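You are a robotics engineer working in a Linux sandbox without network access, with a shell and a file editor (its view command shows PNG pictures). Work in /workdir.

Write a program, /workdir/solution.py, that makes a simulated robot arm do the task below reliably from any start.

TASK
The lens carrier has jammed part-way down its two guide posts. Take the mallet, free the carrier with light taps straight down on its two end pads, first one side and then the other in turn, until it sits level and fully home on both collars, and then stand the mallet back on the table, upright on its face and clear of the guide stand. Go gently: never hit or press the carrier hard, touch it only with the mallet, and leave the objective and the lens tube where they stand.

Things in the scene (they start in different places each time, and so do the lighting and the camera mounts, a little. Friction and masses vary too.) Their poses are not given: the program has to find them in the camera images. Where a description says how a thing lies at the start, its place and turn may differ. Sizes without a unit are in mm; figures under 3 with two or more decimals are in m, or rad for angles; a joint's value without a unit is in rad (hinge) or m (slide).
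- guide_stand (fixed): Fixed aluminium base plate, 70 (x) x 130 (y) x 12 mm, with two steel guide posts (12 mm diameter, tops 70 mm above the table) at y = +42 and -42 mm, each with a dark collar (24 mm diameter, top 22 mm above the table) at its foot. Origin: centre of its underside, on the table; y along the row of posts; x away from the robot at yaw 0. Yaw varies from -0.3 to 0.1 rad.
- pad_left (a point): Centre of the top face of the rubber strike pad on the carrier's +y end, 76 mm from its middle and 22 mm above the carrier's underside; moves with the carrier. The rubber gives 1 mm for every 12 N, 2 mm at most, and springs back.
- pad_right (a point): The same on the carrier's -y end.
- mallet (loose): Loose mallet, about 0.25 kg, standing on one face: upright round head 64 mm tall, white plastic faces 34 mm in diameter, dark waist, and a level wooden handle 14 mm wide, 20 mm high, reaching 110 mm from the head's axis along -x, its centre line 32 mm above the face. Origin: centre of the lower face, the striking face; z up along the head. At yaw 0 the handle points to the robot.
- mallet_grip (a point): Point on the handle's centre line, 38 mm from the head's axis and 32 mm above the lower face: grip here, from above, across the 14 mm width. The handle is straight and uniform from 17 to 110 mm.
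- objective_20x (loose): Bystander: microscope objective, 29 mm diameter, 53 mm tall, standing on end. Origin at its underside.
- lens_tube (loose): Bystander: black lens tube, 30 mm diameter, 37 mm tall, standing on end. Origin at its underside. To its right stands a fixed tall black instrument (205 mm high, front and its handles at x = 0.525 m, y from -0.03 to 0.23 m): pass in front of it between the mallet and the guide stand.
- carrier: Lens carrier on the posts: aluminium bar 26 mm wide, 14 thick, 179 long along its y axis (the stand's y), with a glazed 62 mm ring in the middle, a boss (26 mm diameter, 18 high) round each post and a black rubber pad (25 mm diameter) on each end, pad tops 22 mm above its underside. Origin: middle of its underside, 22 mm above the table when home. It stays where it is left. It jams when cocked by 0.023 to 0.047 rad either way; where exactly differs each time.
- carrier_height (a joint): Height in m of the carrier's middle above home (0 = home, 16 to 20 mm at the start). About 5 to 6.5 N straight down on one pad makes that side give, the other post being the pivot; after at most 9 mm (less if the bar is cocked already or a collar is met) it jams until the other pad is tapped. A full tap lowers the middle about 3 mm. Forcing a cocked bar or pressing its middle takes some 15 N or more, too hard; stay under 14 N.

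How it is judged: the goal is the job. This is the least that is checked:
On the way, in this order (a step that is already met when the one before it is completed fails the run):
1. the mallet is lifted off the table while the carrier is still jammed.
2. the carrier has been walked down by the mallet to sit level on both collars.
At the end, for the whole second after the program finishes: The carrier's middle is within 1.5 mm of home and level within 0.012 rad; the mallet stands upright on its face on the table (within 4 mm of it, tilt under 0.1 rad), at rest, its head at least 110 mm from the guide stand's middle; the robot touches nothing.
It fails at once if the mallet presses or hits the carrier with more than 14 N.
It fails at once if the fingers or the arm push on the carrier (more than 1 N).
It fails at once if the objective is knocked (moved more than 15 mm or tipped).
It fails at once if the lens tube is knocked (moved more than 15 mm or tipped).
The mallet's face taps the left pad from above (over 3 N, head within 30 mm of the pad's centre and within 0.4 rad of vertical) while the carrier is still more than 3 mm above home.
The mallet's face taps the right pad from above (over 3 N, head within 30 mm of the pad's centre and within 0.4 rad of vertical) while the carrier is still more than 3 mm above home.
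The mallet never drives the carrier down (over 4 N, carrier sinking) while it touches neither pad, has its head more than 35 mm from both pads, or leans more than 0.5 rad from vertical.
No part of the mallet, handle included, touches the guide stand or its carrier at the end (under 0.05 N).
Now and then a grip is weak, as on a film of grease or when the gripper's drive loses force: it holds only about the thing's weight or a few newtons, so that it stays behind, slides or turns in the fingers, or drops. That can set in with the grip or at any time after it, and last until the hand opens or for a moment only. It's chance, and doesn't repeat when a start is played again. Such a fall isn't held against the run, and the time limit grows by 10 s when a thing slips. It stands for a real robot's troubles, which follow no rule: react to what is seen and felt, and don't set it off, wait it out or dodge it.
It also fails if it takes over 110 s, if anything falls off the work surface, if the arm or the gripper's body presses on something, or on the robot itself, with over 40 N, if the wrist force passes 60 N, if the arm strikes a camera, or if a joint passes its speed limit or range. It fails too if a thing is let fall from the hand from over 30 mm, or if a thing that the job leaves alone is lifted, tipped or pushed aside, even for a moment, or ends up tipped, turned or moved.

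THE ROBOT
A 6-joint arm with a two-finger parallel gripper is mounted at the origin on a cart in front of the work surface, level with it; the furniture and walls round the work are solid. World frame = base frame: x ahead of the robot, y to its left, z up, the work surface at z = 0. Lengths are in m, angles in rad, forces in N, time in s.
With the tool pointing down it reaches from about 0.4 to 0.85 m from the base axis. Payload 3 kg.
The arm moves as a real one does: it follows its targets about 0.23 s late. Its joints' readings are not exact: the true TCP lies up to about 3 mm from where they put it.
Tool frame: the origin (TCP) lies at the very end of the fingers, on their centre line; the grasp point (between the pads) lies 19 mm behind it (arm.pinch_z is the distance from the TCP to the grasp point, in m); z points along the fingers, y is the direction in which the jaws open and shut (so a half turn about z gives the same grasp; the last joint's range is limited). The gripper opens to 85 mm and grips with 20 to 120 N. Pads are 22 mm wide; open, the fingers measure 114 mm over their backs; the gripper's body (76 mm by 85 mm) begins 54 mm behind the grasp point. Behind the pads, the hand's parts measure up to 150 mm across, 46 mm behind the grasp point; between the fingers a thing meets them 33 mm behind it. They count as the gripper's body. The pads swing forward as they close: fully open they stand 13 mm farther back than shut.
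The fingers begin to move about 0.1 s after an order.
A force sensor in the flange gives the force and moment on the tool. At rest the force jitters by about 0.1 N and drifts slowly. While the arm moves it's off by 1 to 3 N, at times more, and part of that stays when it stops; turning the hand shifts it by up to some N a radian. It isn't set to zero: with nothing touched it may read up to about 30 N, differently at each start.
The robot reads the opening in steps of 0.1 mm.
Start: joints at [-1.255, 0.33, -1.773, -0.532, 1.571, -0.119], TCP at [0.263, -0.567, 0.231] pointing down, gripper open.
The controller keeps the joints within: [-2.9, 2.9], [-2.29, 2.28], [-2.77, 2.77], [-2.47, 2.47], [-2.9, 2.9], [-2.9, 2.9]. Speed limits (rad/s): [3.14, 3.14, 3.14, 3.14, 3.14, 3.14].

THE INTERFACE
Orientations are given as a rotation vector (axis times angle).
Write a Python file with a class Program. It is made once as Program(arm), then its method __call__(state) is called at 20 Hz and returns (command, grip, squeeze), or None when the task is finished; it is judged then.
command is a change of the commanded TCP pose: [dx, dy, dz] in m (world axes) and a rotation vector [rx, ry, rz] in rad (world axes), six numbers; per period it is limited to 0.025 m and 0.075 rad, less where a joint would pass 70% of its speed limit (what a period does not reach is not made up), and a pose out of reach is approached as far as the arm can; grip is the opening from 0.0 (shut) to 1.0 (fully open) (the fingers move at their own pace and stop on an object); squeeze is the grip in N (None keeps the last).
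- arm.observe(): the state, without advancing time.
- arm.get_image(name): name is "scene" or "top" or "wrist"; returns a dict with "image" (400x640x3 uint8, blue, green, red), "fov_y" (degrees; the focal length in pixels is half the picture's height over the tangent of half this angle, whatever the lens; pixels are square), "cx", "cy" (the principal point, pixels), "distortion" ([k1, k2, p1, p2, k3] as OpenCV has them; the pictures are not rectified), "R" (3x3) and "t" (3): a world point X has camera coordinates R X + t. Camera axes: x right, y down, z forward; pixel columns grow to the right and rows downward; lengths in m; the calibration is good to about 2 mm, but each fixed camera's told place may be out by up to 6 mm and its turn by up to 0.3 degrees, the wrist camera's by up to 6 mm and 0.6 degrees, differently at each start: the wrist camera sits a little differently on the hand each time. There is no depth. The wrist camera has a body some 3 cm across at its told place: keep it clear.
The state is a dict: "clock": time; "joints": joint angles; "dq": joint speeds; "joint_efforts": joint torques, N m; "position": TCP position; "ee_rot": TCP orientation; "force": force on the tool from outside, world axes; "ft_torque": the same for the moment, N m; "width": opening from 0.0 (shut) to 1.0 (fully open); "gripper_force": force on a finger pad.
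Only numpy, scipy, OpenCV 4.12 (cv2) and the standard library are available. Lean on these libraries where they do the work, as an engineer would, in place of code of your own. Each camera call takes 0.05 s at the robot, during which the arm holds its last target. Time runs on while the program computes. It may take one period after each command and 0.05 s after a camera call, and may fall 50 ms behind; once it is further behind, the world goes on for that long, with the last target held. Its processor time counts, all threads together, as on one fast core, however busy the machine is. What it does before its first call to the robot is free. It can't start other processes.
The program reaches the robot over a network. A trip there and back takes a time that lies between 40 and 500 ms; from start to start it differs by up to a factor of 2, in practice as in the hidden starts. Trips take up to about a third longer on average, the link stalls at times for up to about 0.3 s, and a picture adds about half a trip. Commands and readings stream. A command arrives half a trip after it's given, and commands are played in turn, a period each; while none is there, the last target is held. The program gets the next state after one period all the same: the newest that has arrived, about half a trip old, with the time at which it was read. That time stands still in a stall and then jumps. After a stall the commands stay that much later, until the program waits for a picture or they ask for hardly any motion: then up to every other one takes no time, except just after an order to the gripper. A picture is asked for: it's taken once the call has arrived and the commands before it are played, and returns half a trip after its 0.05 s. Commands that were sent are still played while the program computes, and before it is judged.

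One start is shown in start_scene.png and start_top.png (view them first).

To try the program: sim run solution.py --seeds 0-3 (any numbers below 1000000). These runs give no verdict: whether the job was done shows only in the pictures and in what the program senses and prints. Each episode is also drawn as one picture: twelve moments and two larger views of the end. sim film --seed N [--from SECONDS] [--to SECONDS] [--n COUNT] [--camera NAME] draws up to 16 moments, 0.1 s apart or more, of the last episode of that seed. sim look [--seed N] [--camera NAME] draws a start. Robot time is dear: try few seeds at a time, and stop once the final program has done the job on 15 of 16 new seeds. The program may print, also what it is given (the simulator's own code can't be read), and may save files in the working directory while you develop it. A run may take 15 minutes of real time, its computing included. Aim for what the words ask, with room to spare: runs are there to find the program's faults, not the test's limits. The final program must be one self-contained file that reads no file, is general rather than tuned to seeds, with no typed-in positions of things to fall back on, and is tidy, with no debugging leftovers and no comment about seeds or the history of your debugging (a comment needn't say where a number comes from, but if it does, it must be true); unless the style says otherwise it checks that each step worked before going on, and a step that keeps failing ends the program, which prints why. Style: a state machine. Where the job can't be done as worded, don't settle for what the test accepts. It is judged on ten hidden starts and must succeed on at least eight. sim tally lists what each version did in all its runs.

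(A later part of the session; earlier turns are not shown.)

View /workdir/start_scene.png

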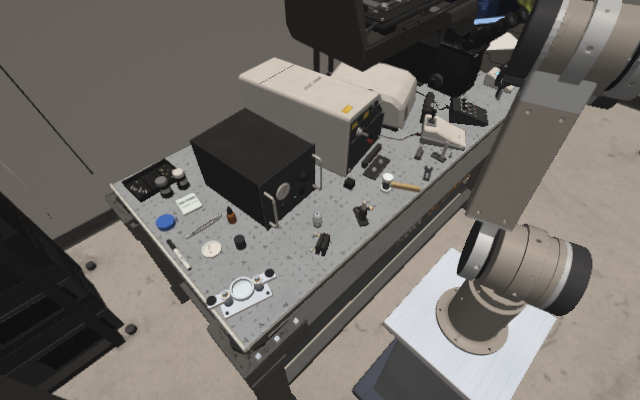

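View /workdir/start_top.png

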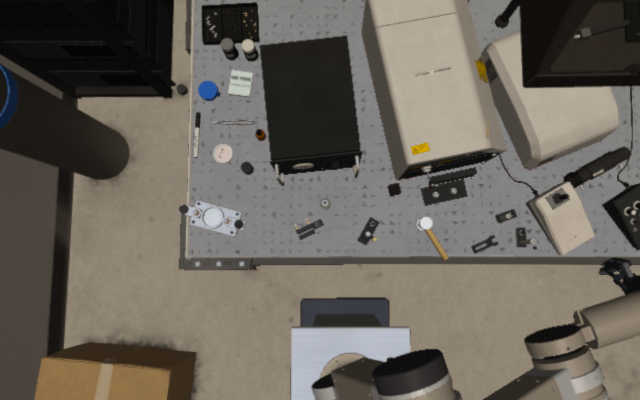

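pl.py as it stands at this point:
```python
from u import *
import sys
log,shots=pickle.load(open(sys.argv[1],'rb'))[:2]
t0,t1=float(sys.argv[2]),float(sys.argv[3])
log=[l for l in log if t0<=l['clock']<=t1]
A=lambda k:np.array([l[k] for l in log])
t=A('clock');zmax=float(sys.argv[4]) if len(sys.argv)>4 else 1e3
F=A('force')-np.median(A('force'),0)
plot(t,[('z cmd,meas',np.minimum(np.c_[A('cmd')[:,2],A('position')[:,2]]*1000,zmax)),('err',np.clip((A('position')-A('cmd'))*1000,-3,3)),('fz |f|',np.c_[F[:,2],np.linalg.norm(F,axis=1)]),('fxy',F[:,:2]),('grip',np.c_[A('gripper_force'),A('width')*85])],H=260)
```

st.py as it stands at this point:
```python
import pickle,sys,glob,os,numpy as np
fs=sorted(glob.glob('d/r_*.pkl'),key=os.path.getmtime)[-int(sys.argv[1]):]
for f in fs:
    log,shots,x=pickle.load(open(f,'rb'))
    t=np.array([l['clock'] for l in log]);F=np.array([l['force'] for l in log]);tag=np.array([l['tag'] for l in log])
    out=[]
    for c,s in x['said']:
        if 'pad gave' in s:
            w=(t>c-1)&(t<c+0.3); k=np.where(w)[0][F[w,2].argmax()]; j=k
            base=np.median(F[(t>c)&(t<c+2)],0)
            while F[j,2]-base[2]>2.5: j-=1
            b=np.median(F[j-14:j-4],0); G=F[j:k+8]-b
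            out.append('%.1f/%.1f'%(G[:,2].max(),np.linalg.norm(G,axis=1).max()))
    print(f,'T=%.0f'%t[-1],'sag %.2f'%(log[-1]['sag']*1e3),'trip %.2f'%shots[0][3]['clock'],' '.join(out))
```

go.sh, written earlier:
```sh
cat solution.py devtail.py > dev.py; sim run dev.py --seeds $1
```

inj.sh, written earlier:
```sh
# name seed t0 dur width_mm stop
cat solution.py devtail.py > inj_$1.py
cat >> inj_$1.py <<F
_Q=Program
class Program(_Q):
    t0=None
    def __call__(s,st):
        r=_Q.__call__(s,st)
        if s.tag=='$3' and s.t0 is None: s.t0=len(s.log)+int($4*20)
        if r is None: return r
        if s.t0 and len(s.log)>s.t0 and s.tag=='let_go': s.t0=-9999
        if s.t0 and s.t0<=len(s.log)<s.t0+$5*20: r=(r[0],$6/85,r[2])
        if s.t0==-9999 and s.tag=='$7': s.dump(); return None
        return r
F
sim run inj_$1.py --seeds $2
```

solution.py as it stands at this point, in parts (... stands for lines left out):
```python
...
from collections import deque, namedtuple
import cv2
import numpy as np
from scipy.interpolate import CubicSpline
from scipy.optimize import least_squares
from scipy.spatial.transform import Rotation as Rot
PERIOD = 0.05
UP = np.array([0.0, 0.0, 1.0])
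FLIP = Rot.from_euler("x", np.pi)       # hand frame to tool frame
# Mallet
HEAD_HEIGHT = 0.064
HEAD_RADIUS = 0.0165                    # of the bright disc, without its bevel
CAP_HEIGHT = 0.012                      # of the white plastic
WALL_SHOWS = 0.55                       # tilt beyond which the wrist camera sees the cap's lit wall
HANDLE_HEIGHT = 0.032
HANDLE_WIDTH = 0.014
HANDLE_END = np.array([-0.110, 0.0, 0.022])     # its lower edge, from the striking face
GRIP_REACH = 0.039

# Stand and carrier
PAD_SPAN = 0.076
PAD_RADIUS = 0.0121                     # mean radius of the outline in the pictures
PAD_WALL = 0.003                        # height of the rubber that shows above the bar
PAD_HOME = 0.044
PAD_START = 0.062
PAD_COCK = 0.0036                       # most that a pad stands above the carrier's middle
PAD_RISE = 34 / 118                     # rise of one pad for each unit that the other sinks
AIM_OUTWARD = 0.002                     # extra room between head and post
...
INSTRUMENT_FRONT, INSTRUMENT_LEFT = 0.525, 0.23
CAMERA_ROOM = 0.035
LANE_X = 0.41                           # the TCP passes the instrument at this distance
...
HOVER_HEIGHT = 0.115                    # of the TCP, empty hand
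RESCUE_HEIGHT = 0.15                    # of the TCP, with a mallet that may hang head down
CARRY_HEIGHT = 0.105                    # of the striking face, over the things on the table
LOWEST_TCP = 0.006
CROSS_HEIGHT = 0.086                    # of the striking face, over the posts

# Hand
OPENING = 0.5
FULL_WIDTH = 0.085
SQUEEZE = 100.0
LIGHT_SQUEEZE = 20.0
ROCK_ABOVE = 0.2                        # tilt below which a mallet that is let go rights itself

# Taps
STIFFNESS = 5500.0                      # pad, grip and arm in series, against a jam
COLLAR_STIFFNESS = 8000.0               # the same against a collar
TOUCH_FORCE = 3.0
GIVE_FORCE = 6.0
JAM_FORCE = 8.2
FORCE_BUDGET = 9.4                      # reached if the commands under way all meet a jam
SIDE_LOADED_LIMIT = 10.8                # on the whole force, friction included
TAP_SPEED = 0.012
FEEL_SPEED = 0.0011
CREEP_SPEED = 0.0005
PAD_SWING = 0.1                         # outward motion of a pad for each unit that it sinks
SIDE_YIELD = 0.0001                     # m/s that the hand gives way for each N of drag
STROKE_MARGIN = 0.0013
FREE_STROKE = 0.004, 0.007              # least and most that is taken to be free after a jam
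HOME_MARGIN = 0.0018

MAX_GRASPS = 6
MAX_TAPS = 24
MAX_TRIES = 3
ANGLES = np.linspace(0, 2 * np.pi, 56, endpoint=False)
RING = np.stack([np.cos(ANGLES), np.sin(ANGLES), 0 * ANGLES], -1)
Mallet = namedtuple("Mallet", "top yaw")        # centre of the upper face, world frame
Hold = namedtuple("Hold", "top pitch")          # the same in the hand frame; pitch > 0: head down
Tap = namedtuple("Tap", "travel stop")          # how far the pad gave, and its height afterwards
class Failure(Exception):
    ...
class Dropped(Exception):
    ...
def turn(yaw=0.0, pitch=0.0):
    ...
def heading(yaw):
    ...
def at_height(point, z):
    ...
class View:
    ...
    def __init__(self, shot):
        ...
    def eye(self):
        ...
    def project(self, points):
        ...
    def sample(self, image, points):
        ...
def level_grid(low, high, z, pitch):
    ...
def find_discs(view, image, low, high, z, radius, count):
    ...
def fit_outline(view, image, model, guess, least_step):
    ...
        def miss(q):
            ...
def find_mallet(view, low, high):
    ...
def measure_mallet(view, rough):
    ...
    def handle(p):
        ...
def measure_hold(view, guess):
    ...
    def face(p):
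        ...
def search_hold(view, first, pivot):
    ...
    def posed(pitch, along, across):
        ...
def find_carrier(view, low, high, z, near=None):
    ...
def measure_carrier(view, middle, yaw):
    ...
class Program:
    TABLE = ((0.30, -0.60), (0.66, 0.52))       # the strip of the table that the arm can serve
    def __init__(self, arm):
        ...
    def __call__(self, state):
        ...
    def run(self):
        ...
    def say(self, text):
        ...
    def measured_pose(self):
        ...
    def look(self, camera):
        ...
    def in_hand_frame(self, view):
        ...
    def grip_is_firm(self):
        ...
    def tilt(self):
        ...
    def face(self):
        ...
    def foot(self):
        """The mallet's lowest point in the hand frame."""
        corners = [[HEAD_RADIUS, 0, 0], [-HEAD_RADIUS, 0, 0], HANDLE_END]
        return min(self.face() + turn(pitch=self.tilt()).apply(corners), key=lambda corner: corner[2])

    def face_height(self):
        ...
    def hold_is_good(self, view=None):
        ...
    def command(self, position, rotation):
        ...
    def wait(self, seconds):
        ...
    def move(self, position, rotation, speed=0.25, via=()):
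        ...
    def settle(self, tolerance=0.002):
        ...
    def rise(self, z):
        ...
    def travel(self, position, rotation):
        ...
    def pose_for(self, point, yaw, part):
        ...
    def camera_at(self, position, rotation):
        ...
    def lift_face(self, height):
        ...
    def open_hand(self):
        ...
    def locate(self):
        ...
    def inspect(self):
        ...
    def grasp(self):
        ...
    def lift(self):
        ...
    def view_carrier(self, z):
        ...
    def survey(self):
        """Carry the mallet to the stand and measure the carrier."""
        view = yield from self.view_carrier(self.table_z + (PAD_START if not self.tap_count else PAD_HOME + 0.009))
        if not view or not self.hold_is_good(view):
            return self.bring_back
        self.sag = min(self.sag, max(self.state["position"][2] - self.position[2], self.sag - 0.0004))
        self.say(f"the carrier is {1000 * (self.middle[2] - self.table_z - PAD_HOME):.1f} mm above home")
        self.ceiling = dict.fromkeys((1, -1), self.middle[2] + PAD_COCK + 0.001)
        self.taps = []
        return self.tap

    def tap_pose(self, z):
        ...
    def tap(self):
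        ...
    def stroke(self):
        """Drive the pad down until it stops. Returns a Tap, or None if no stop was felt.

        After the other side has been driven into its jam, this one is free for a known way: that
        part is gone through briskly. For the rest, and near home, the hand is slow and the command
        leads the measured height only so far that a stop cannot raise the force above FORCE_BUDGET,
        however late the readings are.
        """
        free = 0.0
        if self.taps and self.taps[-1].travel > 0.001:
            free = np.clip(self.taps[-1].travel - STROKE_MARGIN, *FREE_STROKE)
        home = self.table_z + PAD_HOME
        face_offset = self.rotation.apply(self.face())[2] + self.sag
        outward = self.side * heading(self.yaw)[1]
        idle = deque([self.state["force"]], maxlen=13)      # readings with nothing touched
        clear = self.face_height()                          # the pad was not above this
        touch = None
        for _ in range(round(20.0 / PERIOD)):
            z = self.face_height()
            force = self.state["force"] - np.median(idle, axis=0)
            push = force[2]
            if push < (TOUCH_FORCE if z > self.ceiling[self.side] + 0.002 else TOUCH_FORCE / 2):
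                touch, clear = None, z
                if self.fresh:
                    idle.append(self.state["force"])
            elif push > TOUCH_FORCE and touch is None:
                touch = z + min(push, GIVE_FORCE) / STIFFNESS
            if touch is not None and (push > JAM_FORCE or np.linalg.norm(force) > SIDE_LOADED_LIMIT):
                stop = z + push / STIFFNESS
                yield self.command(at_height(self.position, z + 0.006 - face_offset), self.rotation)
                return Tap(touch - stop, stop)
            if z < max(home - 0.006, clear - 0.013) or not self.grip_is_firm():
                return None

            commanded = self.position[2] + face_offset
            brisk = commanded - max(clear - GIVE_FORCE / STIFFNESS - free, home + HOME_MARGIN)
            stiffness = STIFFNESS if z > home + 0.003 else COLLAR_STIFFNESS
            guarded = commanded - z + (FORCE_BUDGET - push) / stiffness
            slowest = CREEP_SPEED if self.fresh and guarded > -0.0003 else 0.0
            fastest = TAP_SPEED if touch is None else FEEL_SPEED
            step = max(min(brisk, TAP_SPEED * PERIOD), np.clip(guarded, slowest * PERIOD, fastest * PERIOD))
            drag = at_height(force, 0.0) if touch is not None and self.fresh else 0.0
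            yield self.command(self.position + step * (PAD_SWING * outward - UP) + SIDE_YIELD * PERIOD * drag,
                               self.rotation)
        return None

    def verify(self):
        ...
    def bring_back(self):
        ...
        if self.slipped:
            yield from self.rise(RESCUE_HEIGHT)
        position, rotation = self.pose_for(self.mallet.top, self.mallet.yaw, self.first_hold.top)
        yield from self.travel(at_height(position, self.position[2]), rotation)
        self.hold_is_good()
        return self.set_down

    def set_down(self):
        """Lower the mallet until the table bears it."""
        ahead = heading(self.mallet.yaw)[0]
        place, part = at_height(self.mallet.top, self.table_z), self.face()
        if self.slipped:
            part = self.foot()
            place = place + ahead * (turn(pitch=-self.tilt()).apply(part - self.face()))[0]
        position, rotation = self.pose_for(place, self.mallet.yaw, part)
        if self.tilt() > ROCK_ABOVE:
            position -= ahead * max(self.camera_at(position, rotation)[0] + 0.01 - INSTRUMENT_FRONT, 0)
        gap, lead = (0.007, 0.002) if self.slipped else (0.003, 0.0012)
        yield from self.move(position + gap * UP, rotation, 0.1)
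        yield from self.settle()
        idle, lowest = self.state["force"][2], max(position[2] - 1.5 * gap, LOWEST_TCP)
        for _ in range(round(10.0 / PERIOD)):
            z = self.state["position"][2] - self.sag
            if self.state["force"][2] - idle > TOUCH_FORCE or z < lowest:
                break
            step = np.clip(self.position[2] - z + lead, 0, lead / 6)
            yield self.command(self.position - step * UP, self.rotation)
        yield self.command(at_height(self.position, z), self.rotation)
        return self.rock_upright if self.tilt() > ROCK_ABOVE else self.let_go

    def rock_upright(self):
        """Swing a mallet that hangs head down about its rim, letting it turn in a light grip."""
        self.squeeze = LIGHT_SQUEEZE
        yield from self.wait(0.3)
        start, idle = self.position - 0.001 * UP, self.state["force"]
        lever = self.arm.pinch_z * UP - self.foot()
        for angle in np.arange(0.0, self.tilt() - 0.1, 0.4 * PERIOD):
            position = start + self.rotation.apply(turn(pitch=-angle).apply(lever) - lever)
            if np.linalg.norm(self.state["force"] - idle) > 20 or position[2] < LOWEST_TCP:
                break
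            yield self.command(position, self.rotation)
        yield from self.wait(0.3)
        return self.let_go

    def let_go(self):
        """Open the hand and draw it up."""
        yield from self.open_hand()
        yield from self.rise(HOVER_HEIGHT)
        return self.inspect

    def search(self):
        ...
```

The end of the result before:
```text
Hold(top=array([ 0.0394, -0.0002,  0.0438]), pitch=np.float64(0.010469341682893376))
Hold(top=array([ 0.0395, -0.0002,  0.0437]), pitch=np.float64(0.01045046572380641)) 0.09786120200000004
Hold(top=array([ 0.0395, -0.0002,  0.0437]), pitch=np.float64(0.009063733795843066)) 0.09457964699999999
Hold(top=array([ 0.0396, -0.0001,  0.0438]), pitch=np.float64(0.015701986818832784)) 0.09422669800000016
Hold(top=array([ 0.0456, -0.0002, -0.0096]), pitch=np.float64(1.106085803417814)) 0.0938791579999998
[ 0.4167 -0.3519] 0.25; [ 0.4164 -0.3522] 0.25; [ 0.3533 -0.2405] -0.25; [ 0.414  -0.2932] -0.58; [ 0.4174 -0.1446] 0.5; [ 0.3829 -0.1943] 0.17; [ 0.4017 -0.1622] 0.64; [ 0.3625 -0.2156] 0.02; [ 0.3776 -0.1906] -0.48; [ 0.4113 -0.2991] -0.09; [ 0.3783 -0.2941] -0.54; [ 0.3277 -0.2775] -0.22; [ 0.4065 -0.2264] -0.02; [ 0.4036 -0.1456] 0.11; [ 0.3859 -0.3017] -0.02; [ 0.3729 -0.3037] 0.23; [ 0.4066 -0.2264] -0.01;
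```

```bash
cd /workdir; sh inj.sh a 4 tap 0.5 99 13.85 survey | grep -v locate; sh inj.sh b 8 tap 10.5 0.25 13.9 none| grep -v locate;  sh inj.sh c 1 lift 1.05 0.5 20 tap | grep -v locate
```

```text
seed 4: ran (49.58 s, 0.12 s of it while the program computed)
  peaks (forces smoothed over 0.04 s; joint_speed as a share of its limit): {'wrist_N': 9.25, 'joint_speed': 0.31}
  printed:
    /workdir/d/r_9.677_1799222752.pkl
       0.2 s  inspect
       2.6 s  grasp
       5.2 s  lift
       6.9 s  survey
       9.9 s  the carrier is 19.6 mm above home
      10.8 s  the grip has gone weak
      10.8 s  bring_back
      14.3 s  the mallet has slipped in the fingers (tilt 1.04 rad)
      14.3 s  set_down
      17.4 s  rock_upright
      20.5 s  let_go
      21.6 s  inspect
      23.9 s  search
      27.9 s  inspect
      31.8 s  search
      36.1 s  inspect
      40.1 s  search
      44.3 s  inspect
      48.1 s  search
      48.1 s  giving up: the mallet cannot be found again
seed 4 drawn, picture: /workdir/pics/film_22_4.png
1 run
seed 8: ran (94.02 s, 0.1 s of it while the program computed)
  peaks (forces smoothed over 0.04 s; joint_speed as a share of its limit): {'wrist_N': 11.6, 'joint_speed': 0.3}
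  printed:
    /workdir/d/r_0.308_1799222822.pkl
       0.2 s  inspect
       2.6 s  grasp
       5.2 s  lift
       7.0 s  survey
      10.3 s  the carrier is 19.0 mm above home
      18.8 s  left pad gave 3.9 mm, now at 14.2 mm
      22.2 s  the pad did not stop the mallet
      22.5 s  survey
      23.9 s  the carrier is 16.5 mm above home
      34.6 s  right pad gave 5.9 mm, now at 11.2 mm
      50.8 s  left pad gave 8.4 mm, now at 7.9 mm
      56.9 s  right pad gave 8.4 mm, now at 5.2 mm
      63.4 s  left pad gave 8.4 mm, now at 1.8 mm
      71.5 s  right pad gave 7.8 mm, now at -0.4 mm
      78.2 s  left pad gave 3.0 mm, now at 0.7 mm
      82.8 s  right pad gave -0.4 mm, now at 0.6 mm
      82.8 s  verify
      84.2 s  the carrier is 1.0 mm above home
      84.2 s  bring_back
      87.1 s  set_down
      90.3 s  let_go
      91.6 s  inspect
      92.6 s  done: the carrier is home and the mallet stands on its face
seed 8 drawn, picture: /workdir/pics/film_23_8.png
1 run
seed 1: ran (83.14 s, 0.17 s of it while the program computed)
  peaks (forces smoothed over 0.04 s; joint_speed as a share of its limit): {'wrist_N': 11.37, 'joint_speed': 0.29}
  printed:
    /workdir/d/r_0.965_1799222950.pkl
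       0.2 s  inspect
       3.0 s  grasp
       5.4 s  lift
       7.1 s  survey
       7.6 s  search
       9.4 s  inspect
      10.9 s  grasp
      13.3 s  lift
      15.0 s  survey
      18.4 s  the carrier is 19.7 mm above home
      26.0 s  left pad gave 3.1 mm, now at 15.1 mm
      35.0 s  right pad gave 8.4 mm, now at 12.1 mm
      40.5 s  left pad gave 8.4 mm, now at 8.9 mm
      46.3 s  right pad gave 8.4 mm, now at 6.0 mm
      52.5 s  left pad gave 8.4 mm, now at 2.7 mm
      61.2 s  right pad gave 8.7 mm, now at -0.4 mm
      67.4 s  left pad gave 4.4 mm, now at 0.5 mm
      72.4 s  right pad gave -0.1 mm, now at 0.6 mm
      72.4 s  verify
      73.9 s  the carrier is 1.2 mm above home
      73.9 s  bring_back
      76.8 s  set_down
      79.6 s  let_go
      80.8 s  inspect
      81.7 s  done: the carrier is home and the mallet stands on its face
seed 1 drawn, picture: /workdir/pics/film_24_1.png
1 run
```

```bash
cd /workdir; python3 pl.py d/r_9.677_1799222752.pkl 13 23; cp m.png m3.png; python3 pl.py d/r_0.308_1799222822.pkl 19 52 85; sim film --seed 4 --from 16.5 --to 22 --n 16 --camera wrist
```

View /workdir/m3.png

View /workdir/m.png

View /workdir/pics/part_2_4.png

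```text
picture: /workdir/pics/part_2_4.png
```

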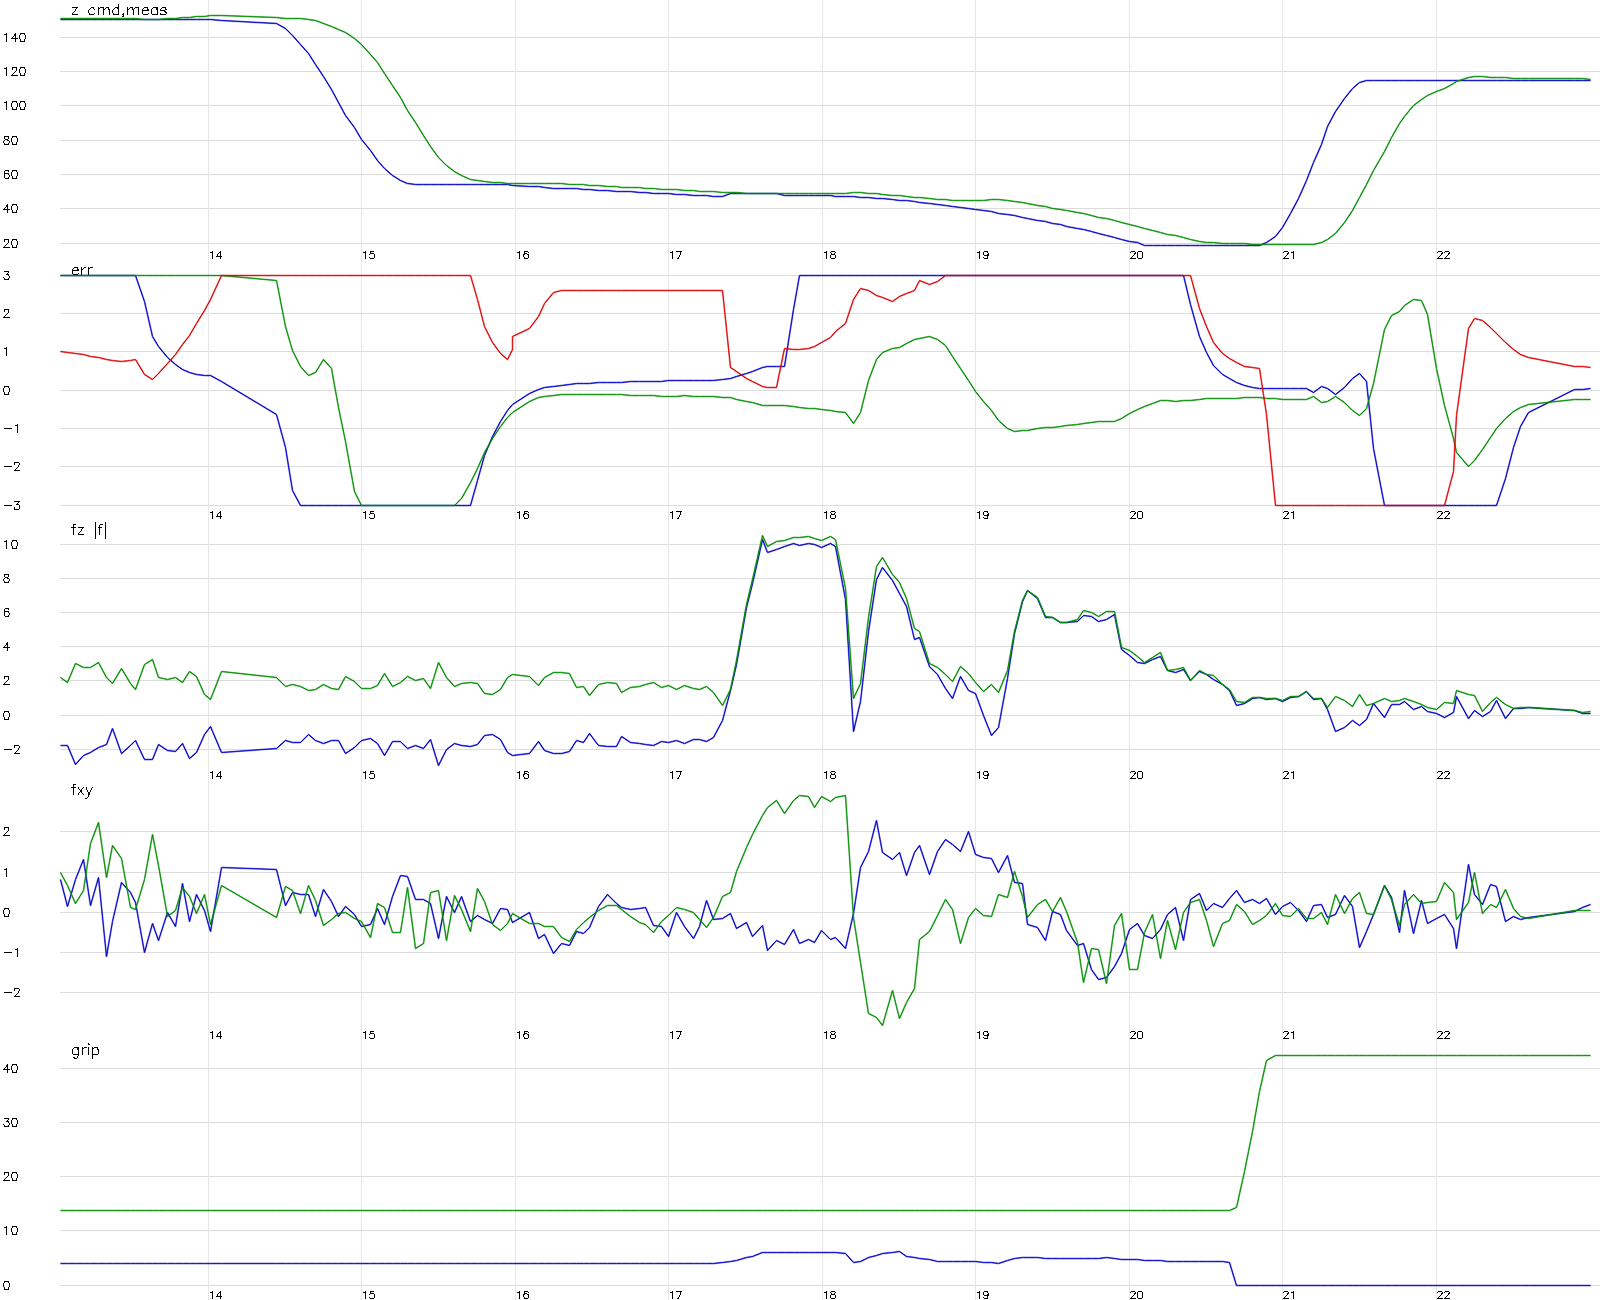

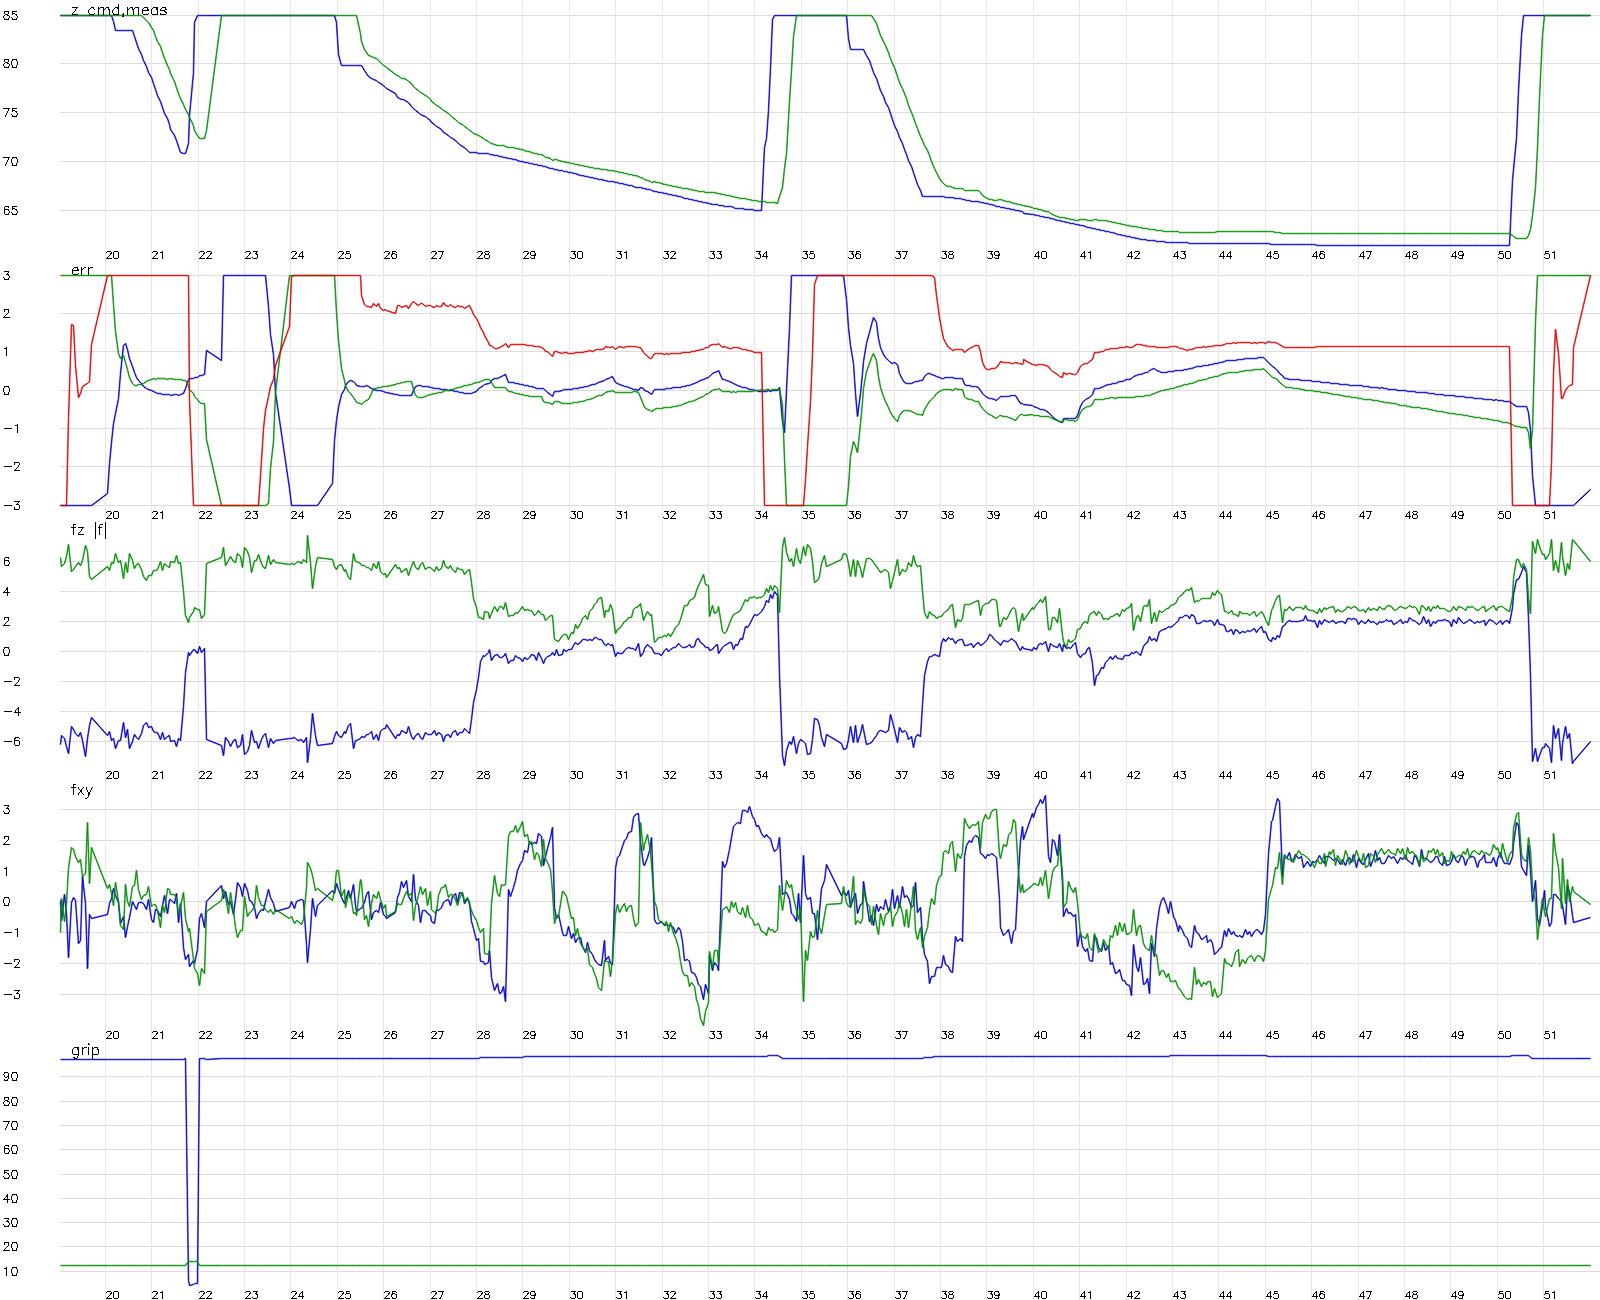

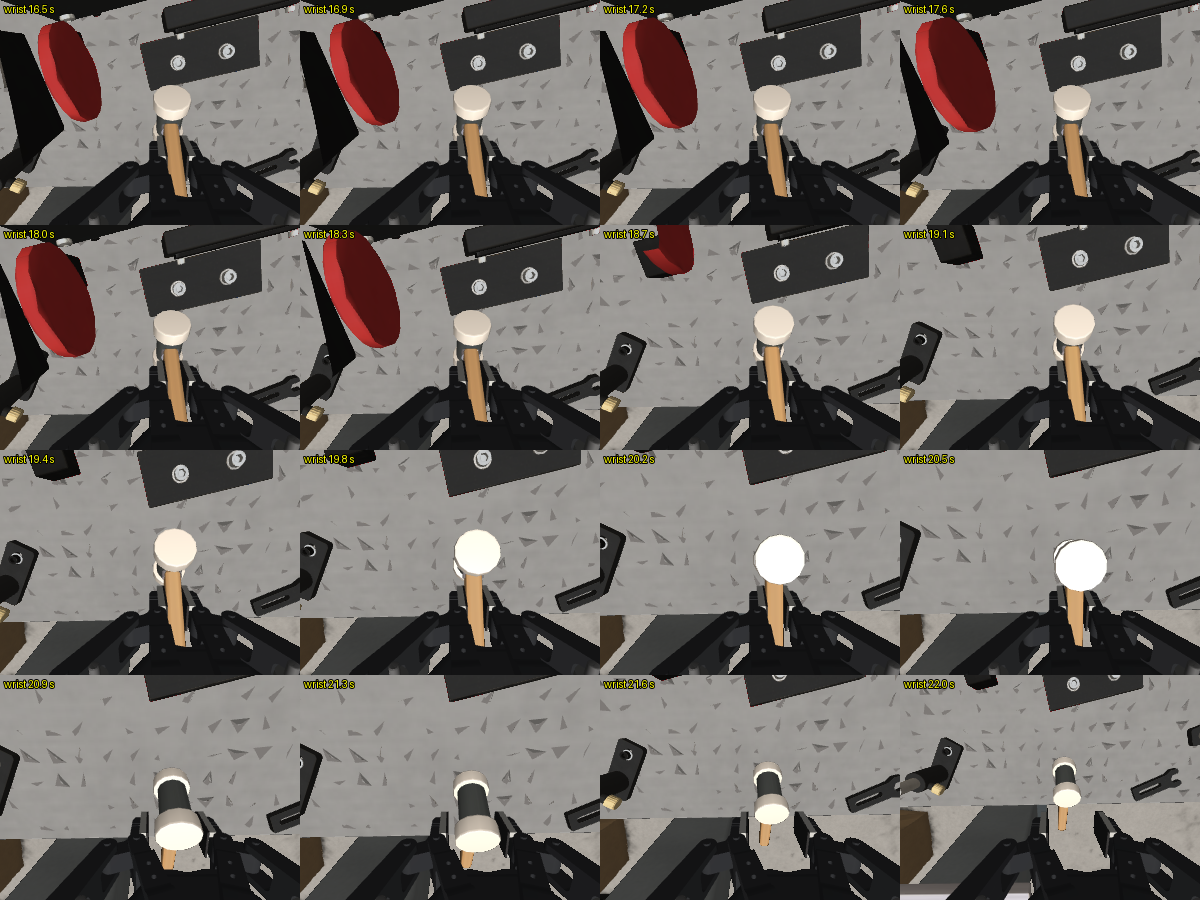

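```bash
cd /workdir; python3 - <<'E'
s=open('solution.py').read()
def rep(a,b):
    global s
    assert s.count(a)==1,a
    s=s.replace(a,b)
rep("HANDLE_END = np.array([-0.110, 0.0, 0.022])     # its lower edge, from the striking face\n","")
rep('''        """The mallet's lowest point in the hand frame."""
        corners = [[HEAD_RADIUS, 0, 0], [-HEAD_RADIUS, 0, 0], HANDLE_END]
        return min(self.face() + turn(pitch=self.tilt()).apply(corners), key=lambda corner: corner[2])
''','''        """The lowest point of the striking face in the hand frame."""
        return self.face() + turn(pitch=self.tilt()).apply([np.sign(self.tilt()) * HEAD_RADIUS, 0, 0])
''')
a=s.index('    def set_down(self)'); b=s.index('    def let_go')
s=s[:a]+'''    def set_down(self):
        """Lower the mallet until the table bears it."""
        ahead = heading(self.mallet.yaw)[0]
        place = at_height(self.mallet.top, self.table_z) + np.sign(self.tilt()) * HEAD_RADIUS * ahead
        position, rotation = self.pose_for(place, self.mallet.yaw, self.foot())
        if self.tilt() > ROCK_ABOVE:
            position -= ahead * max(self.camera_at(position, rotation)[0] + 0.015 - INSTRUMENT_FRONT, 0)
        gap, lead = (0.007, 0.002) if self.slipped else (0.003, 0.0012)
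        yield from self.move(position + gap * UP, rotation, 0.1)
        yield from self.settle()
        idle, lowest = self.state["force"][2], max(position[2] - 1.5 * gap, LOWEST_TCP)
        for _ in range(round(10.0 / PERIOD)):
            z = self.state["position"][2] - self.sag
            if self.state["force"][2] - idle > TOUCH_FORCE or z < lowest:
                break
            step = np.clip(self.position[2] - z + lead, 0, lead / 6)
            yield self.command(self.position - step * UP, self.rotation)
        yield self.command(at_height(self.position, z), self.rotation)
        return self.rock_upright if self.slipped else self.let_go

    def rock_upright(self):
        """Swing a tilted mallet about its rim onto its face, letting it turn in a light grip."""
        idle = self.state["force"]
        for _ in range(MAX_TRIES + 1):
            self.hold_is_good()
            if abs(self.tilt()) < ROCK_ABOVE:
                break
            self.squeeze = LIGHT_SQUEEZE
            start, lever = self.position - 0.001 * UP, self.arm.pinch_z * UP - self.foot()
            for angle in np.linspace(0.0, self.tilt(), 2 + int(abs(self.tilt()) / (0.4 * PERIOD))):
                position = start + self.rotation.apply(turn(pitch=-angle).apply(lever) - lever)
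                if np.linalg.norm(self.state["force"] - idle) > 20 or position[2] < LOWEST_TCP:
                    break
                yield self.command(position, self.rotation)
            yield from self.wait(0.4)
        return self.let_go

'''+s[b:]
rep("ROCK_ABOVE = 0.2 ","ROCK_ABOVE = 0.06")
rep('''            drag = at_height(force, 0.0) if touch is not None and self.fresh else 0.0
            yield self.command(self.position + step * (PAD_SWING * outward - UP) + SIDE_YIELD * PERIOD * drag,
                               self.rotation)
''','''            yield self.command(self.position + step * (PAD_SWING * outward - UP), self.rotation)
''')
rep("SIDE_YIELD = 0.0001                     # m/s that the hand gives way for each N of drag\n","")
rep('''min(self.sag, max(self.state["position"][2] - self.position[2], self.sag - 0.0004))''','''np.clip(self.state["position"][2] - self.position[2], self.sag - 0.0004, self.sag)''')
rep("guarded > -0.0003","guarded > -0.0007")
rep("FORCE_BUDGET = 9.4 ","FORCE_BUDGET = 9.7 ")
open('solution.py','w').write(s)
E
(sh inj.sh a 4 tap 0.5 99 13.85 survey | grep -v locate; sh go.sh 103,106,8 | grep -E "^seed.*(ran|stop)|gave|peaks"); python3 st.py 3
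```

```text
seed 4: ran (29.5 s, 0.25 s of it while the program computed)
  peaks (forces smoothed over 0.04 s; joint_speed as a share of its limit): {'wrist_N': 9.16, 'joint_speed': 0.33}
  printed:
    /workdir/d/r_9.677_1799223112.pkl
       0.2 s  inspect
       2.6 s  grasp
       5.3 s  lift
       7.0 s  survey
      10.0 s  the carrier is 19.7 mm above home
      10.9 s  the grip has gone weak
      10.9 s  bring_back
      14.4 s  the mallet has slipped in the fingers (tilt 1.04 rad)
      14.4 s  set_down
      17.5 s  rock_upright
      17.8 s  the mallet has slipped in the fingers (tilt 1.05 rad)
      21.2 s  the grip has gone weak
      21.2 s  let_go
      22.4 s  inspect
      23.7 s  grasp
      26.3 s  lift
      28.1 s  survey
seed 4 drawn, picture: /workdir/pics/film_25_4.png
1 run
seed 103: ran (77.78 s, 0.12 s of it while the program computed)
  peaks (forces smoothed over 0.04 s; joint_speed as a share of its limit): {'wrist_N': 12.78, 'joint_speed': 0.34}
      19.1 s  left pad gave 3.0 mm, now at 15.3 mm
      28.3 s  right pad gave 8.6 mm, now at 11.1 mm
      34.1 s  left pad gave 8.3 mm, now at 9.1 mm
      40.5 s  right pad gave 8.2 mm, now at 5.2 mm
      46.3 s  left pad gave 8.1 mm, now at 2.9 mm
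      55.0 s  right pad gave 7.3 mm, now at 0.0 mm
      60.9 s  left pad gave 3.3 mm, now at 1.2 mm
      65.7 s  right pad gave -0.4 mm, now at 1.1 mm
seed 106: ran (77.08 s, 0.14 s of it while the program computed)
  peaks (forces smoothed over 0.04 s; joint_speed as a share of its limit): {'wrist_N': 13.04, 'joint_speed': 0.34}
      19.5 s  left pad gave 3.6 mm, now at 14.2 mm
      28.4 s  right pad gave 8.4 mm, now at 11.8 mm
      33.9 s  left pad gave 8.2 mm, now at 7.8 mm
      40.1 s  right pad gave 8.4 mm, now at 5.7 mm
      46.5 s  left pad gave 8.1 mm, now at 1.8 mm
      54.9 s  right pad gave 7.4 mm, now at 0.2 mm
      61.2 s  left pad gave 2.2 mm, now at 1.3 mm
      65.9 s  right pad gave -0.4 mm, now at 1.1 mm
seed 8: ran (76.03 s, 0.15 s of it while the program computed)
  peaks (forces smoothed over 0.04 s; joint_speed as a share of its limit): {'wrist_N': 11.82, 'joint_speed': 0.3}
      18.9 s  left pad gave 3.9 mm, now at 14.3 mm
      28.3 s  right pad gave 8.5 mm, now at 11.5 mm
      33.8 s  left pad gave 8.1 mm, now at 8.2 mm
      39.8 s  right pad gave 8.5 mm, now at 5.2 mm
      46.4 s  left pad gave 8.1 mm, now at 2.1 mm
      54.1 s  right pad gave 8.0 mm, now at -0.4 mm
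      60.4 s  left pad gave 3.4 mm, now at 0.7 mm
      65.0 s  right pad gave -0.4 mm, now at 0.6 mm
d/r_0.808_1799223156.pkl T=75 sag 0.59 trip 0.24 9.4/10.0 8.6/9.6 10.0/10.8 9.9/11.1 9.2/10.2 9.8/9.9 10.1/10.7 10.5/11.5
d/r_1.984_1799223157.pkl T=76 sag 0.58 trip 0.24 9.7/10.7 9.6/10.6 9.6/10.6 8.8/9.5 10.2/11.5 9.3/10.1 10.0/10.6 9.6/10.5
d/r_0.308_1799223156.pkl T=74 sag 0.61 trip 0.18 9.5/9.9 9.6/10.2 9.1/10.6 9.2/9.9 8.9/10.0 9.8/10.6 9.4/9.5 9.3/10.9
```

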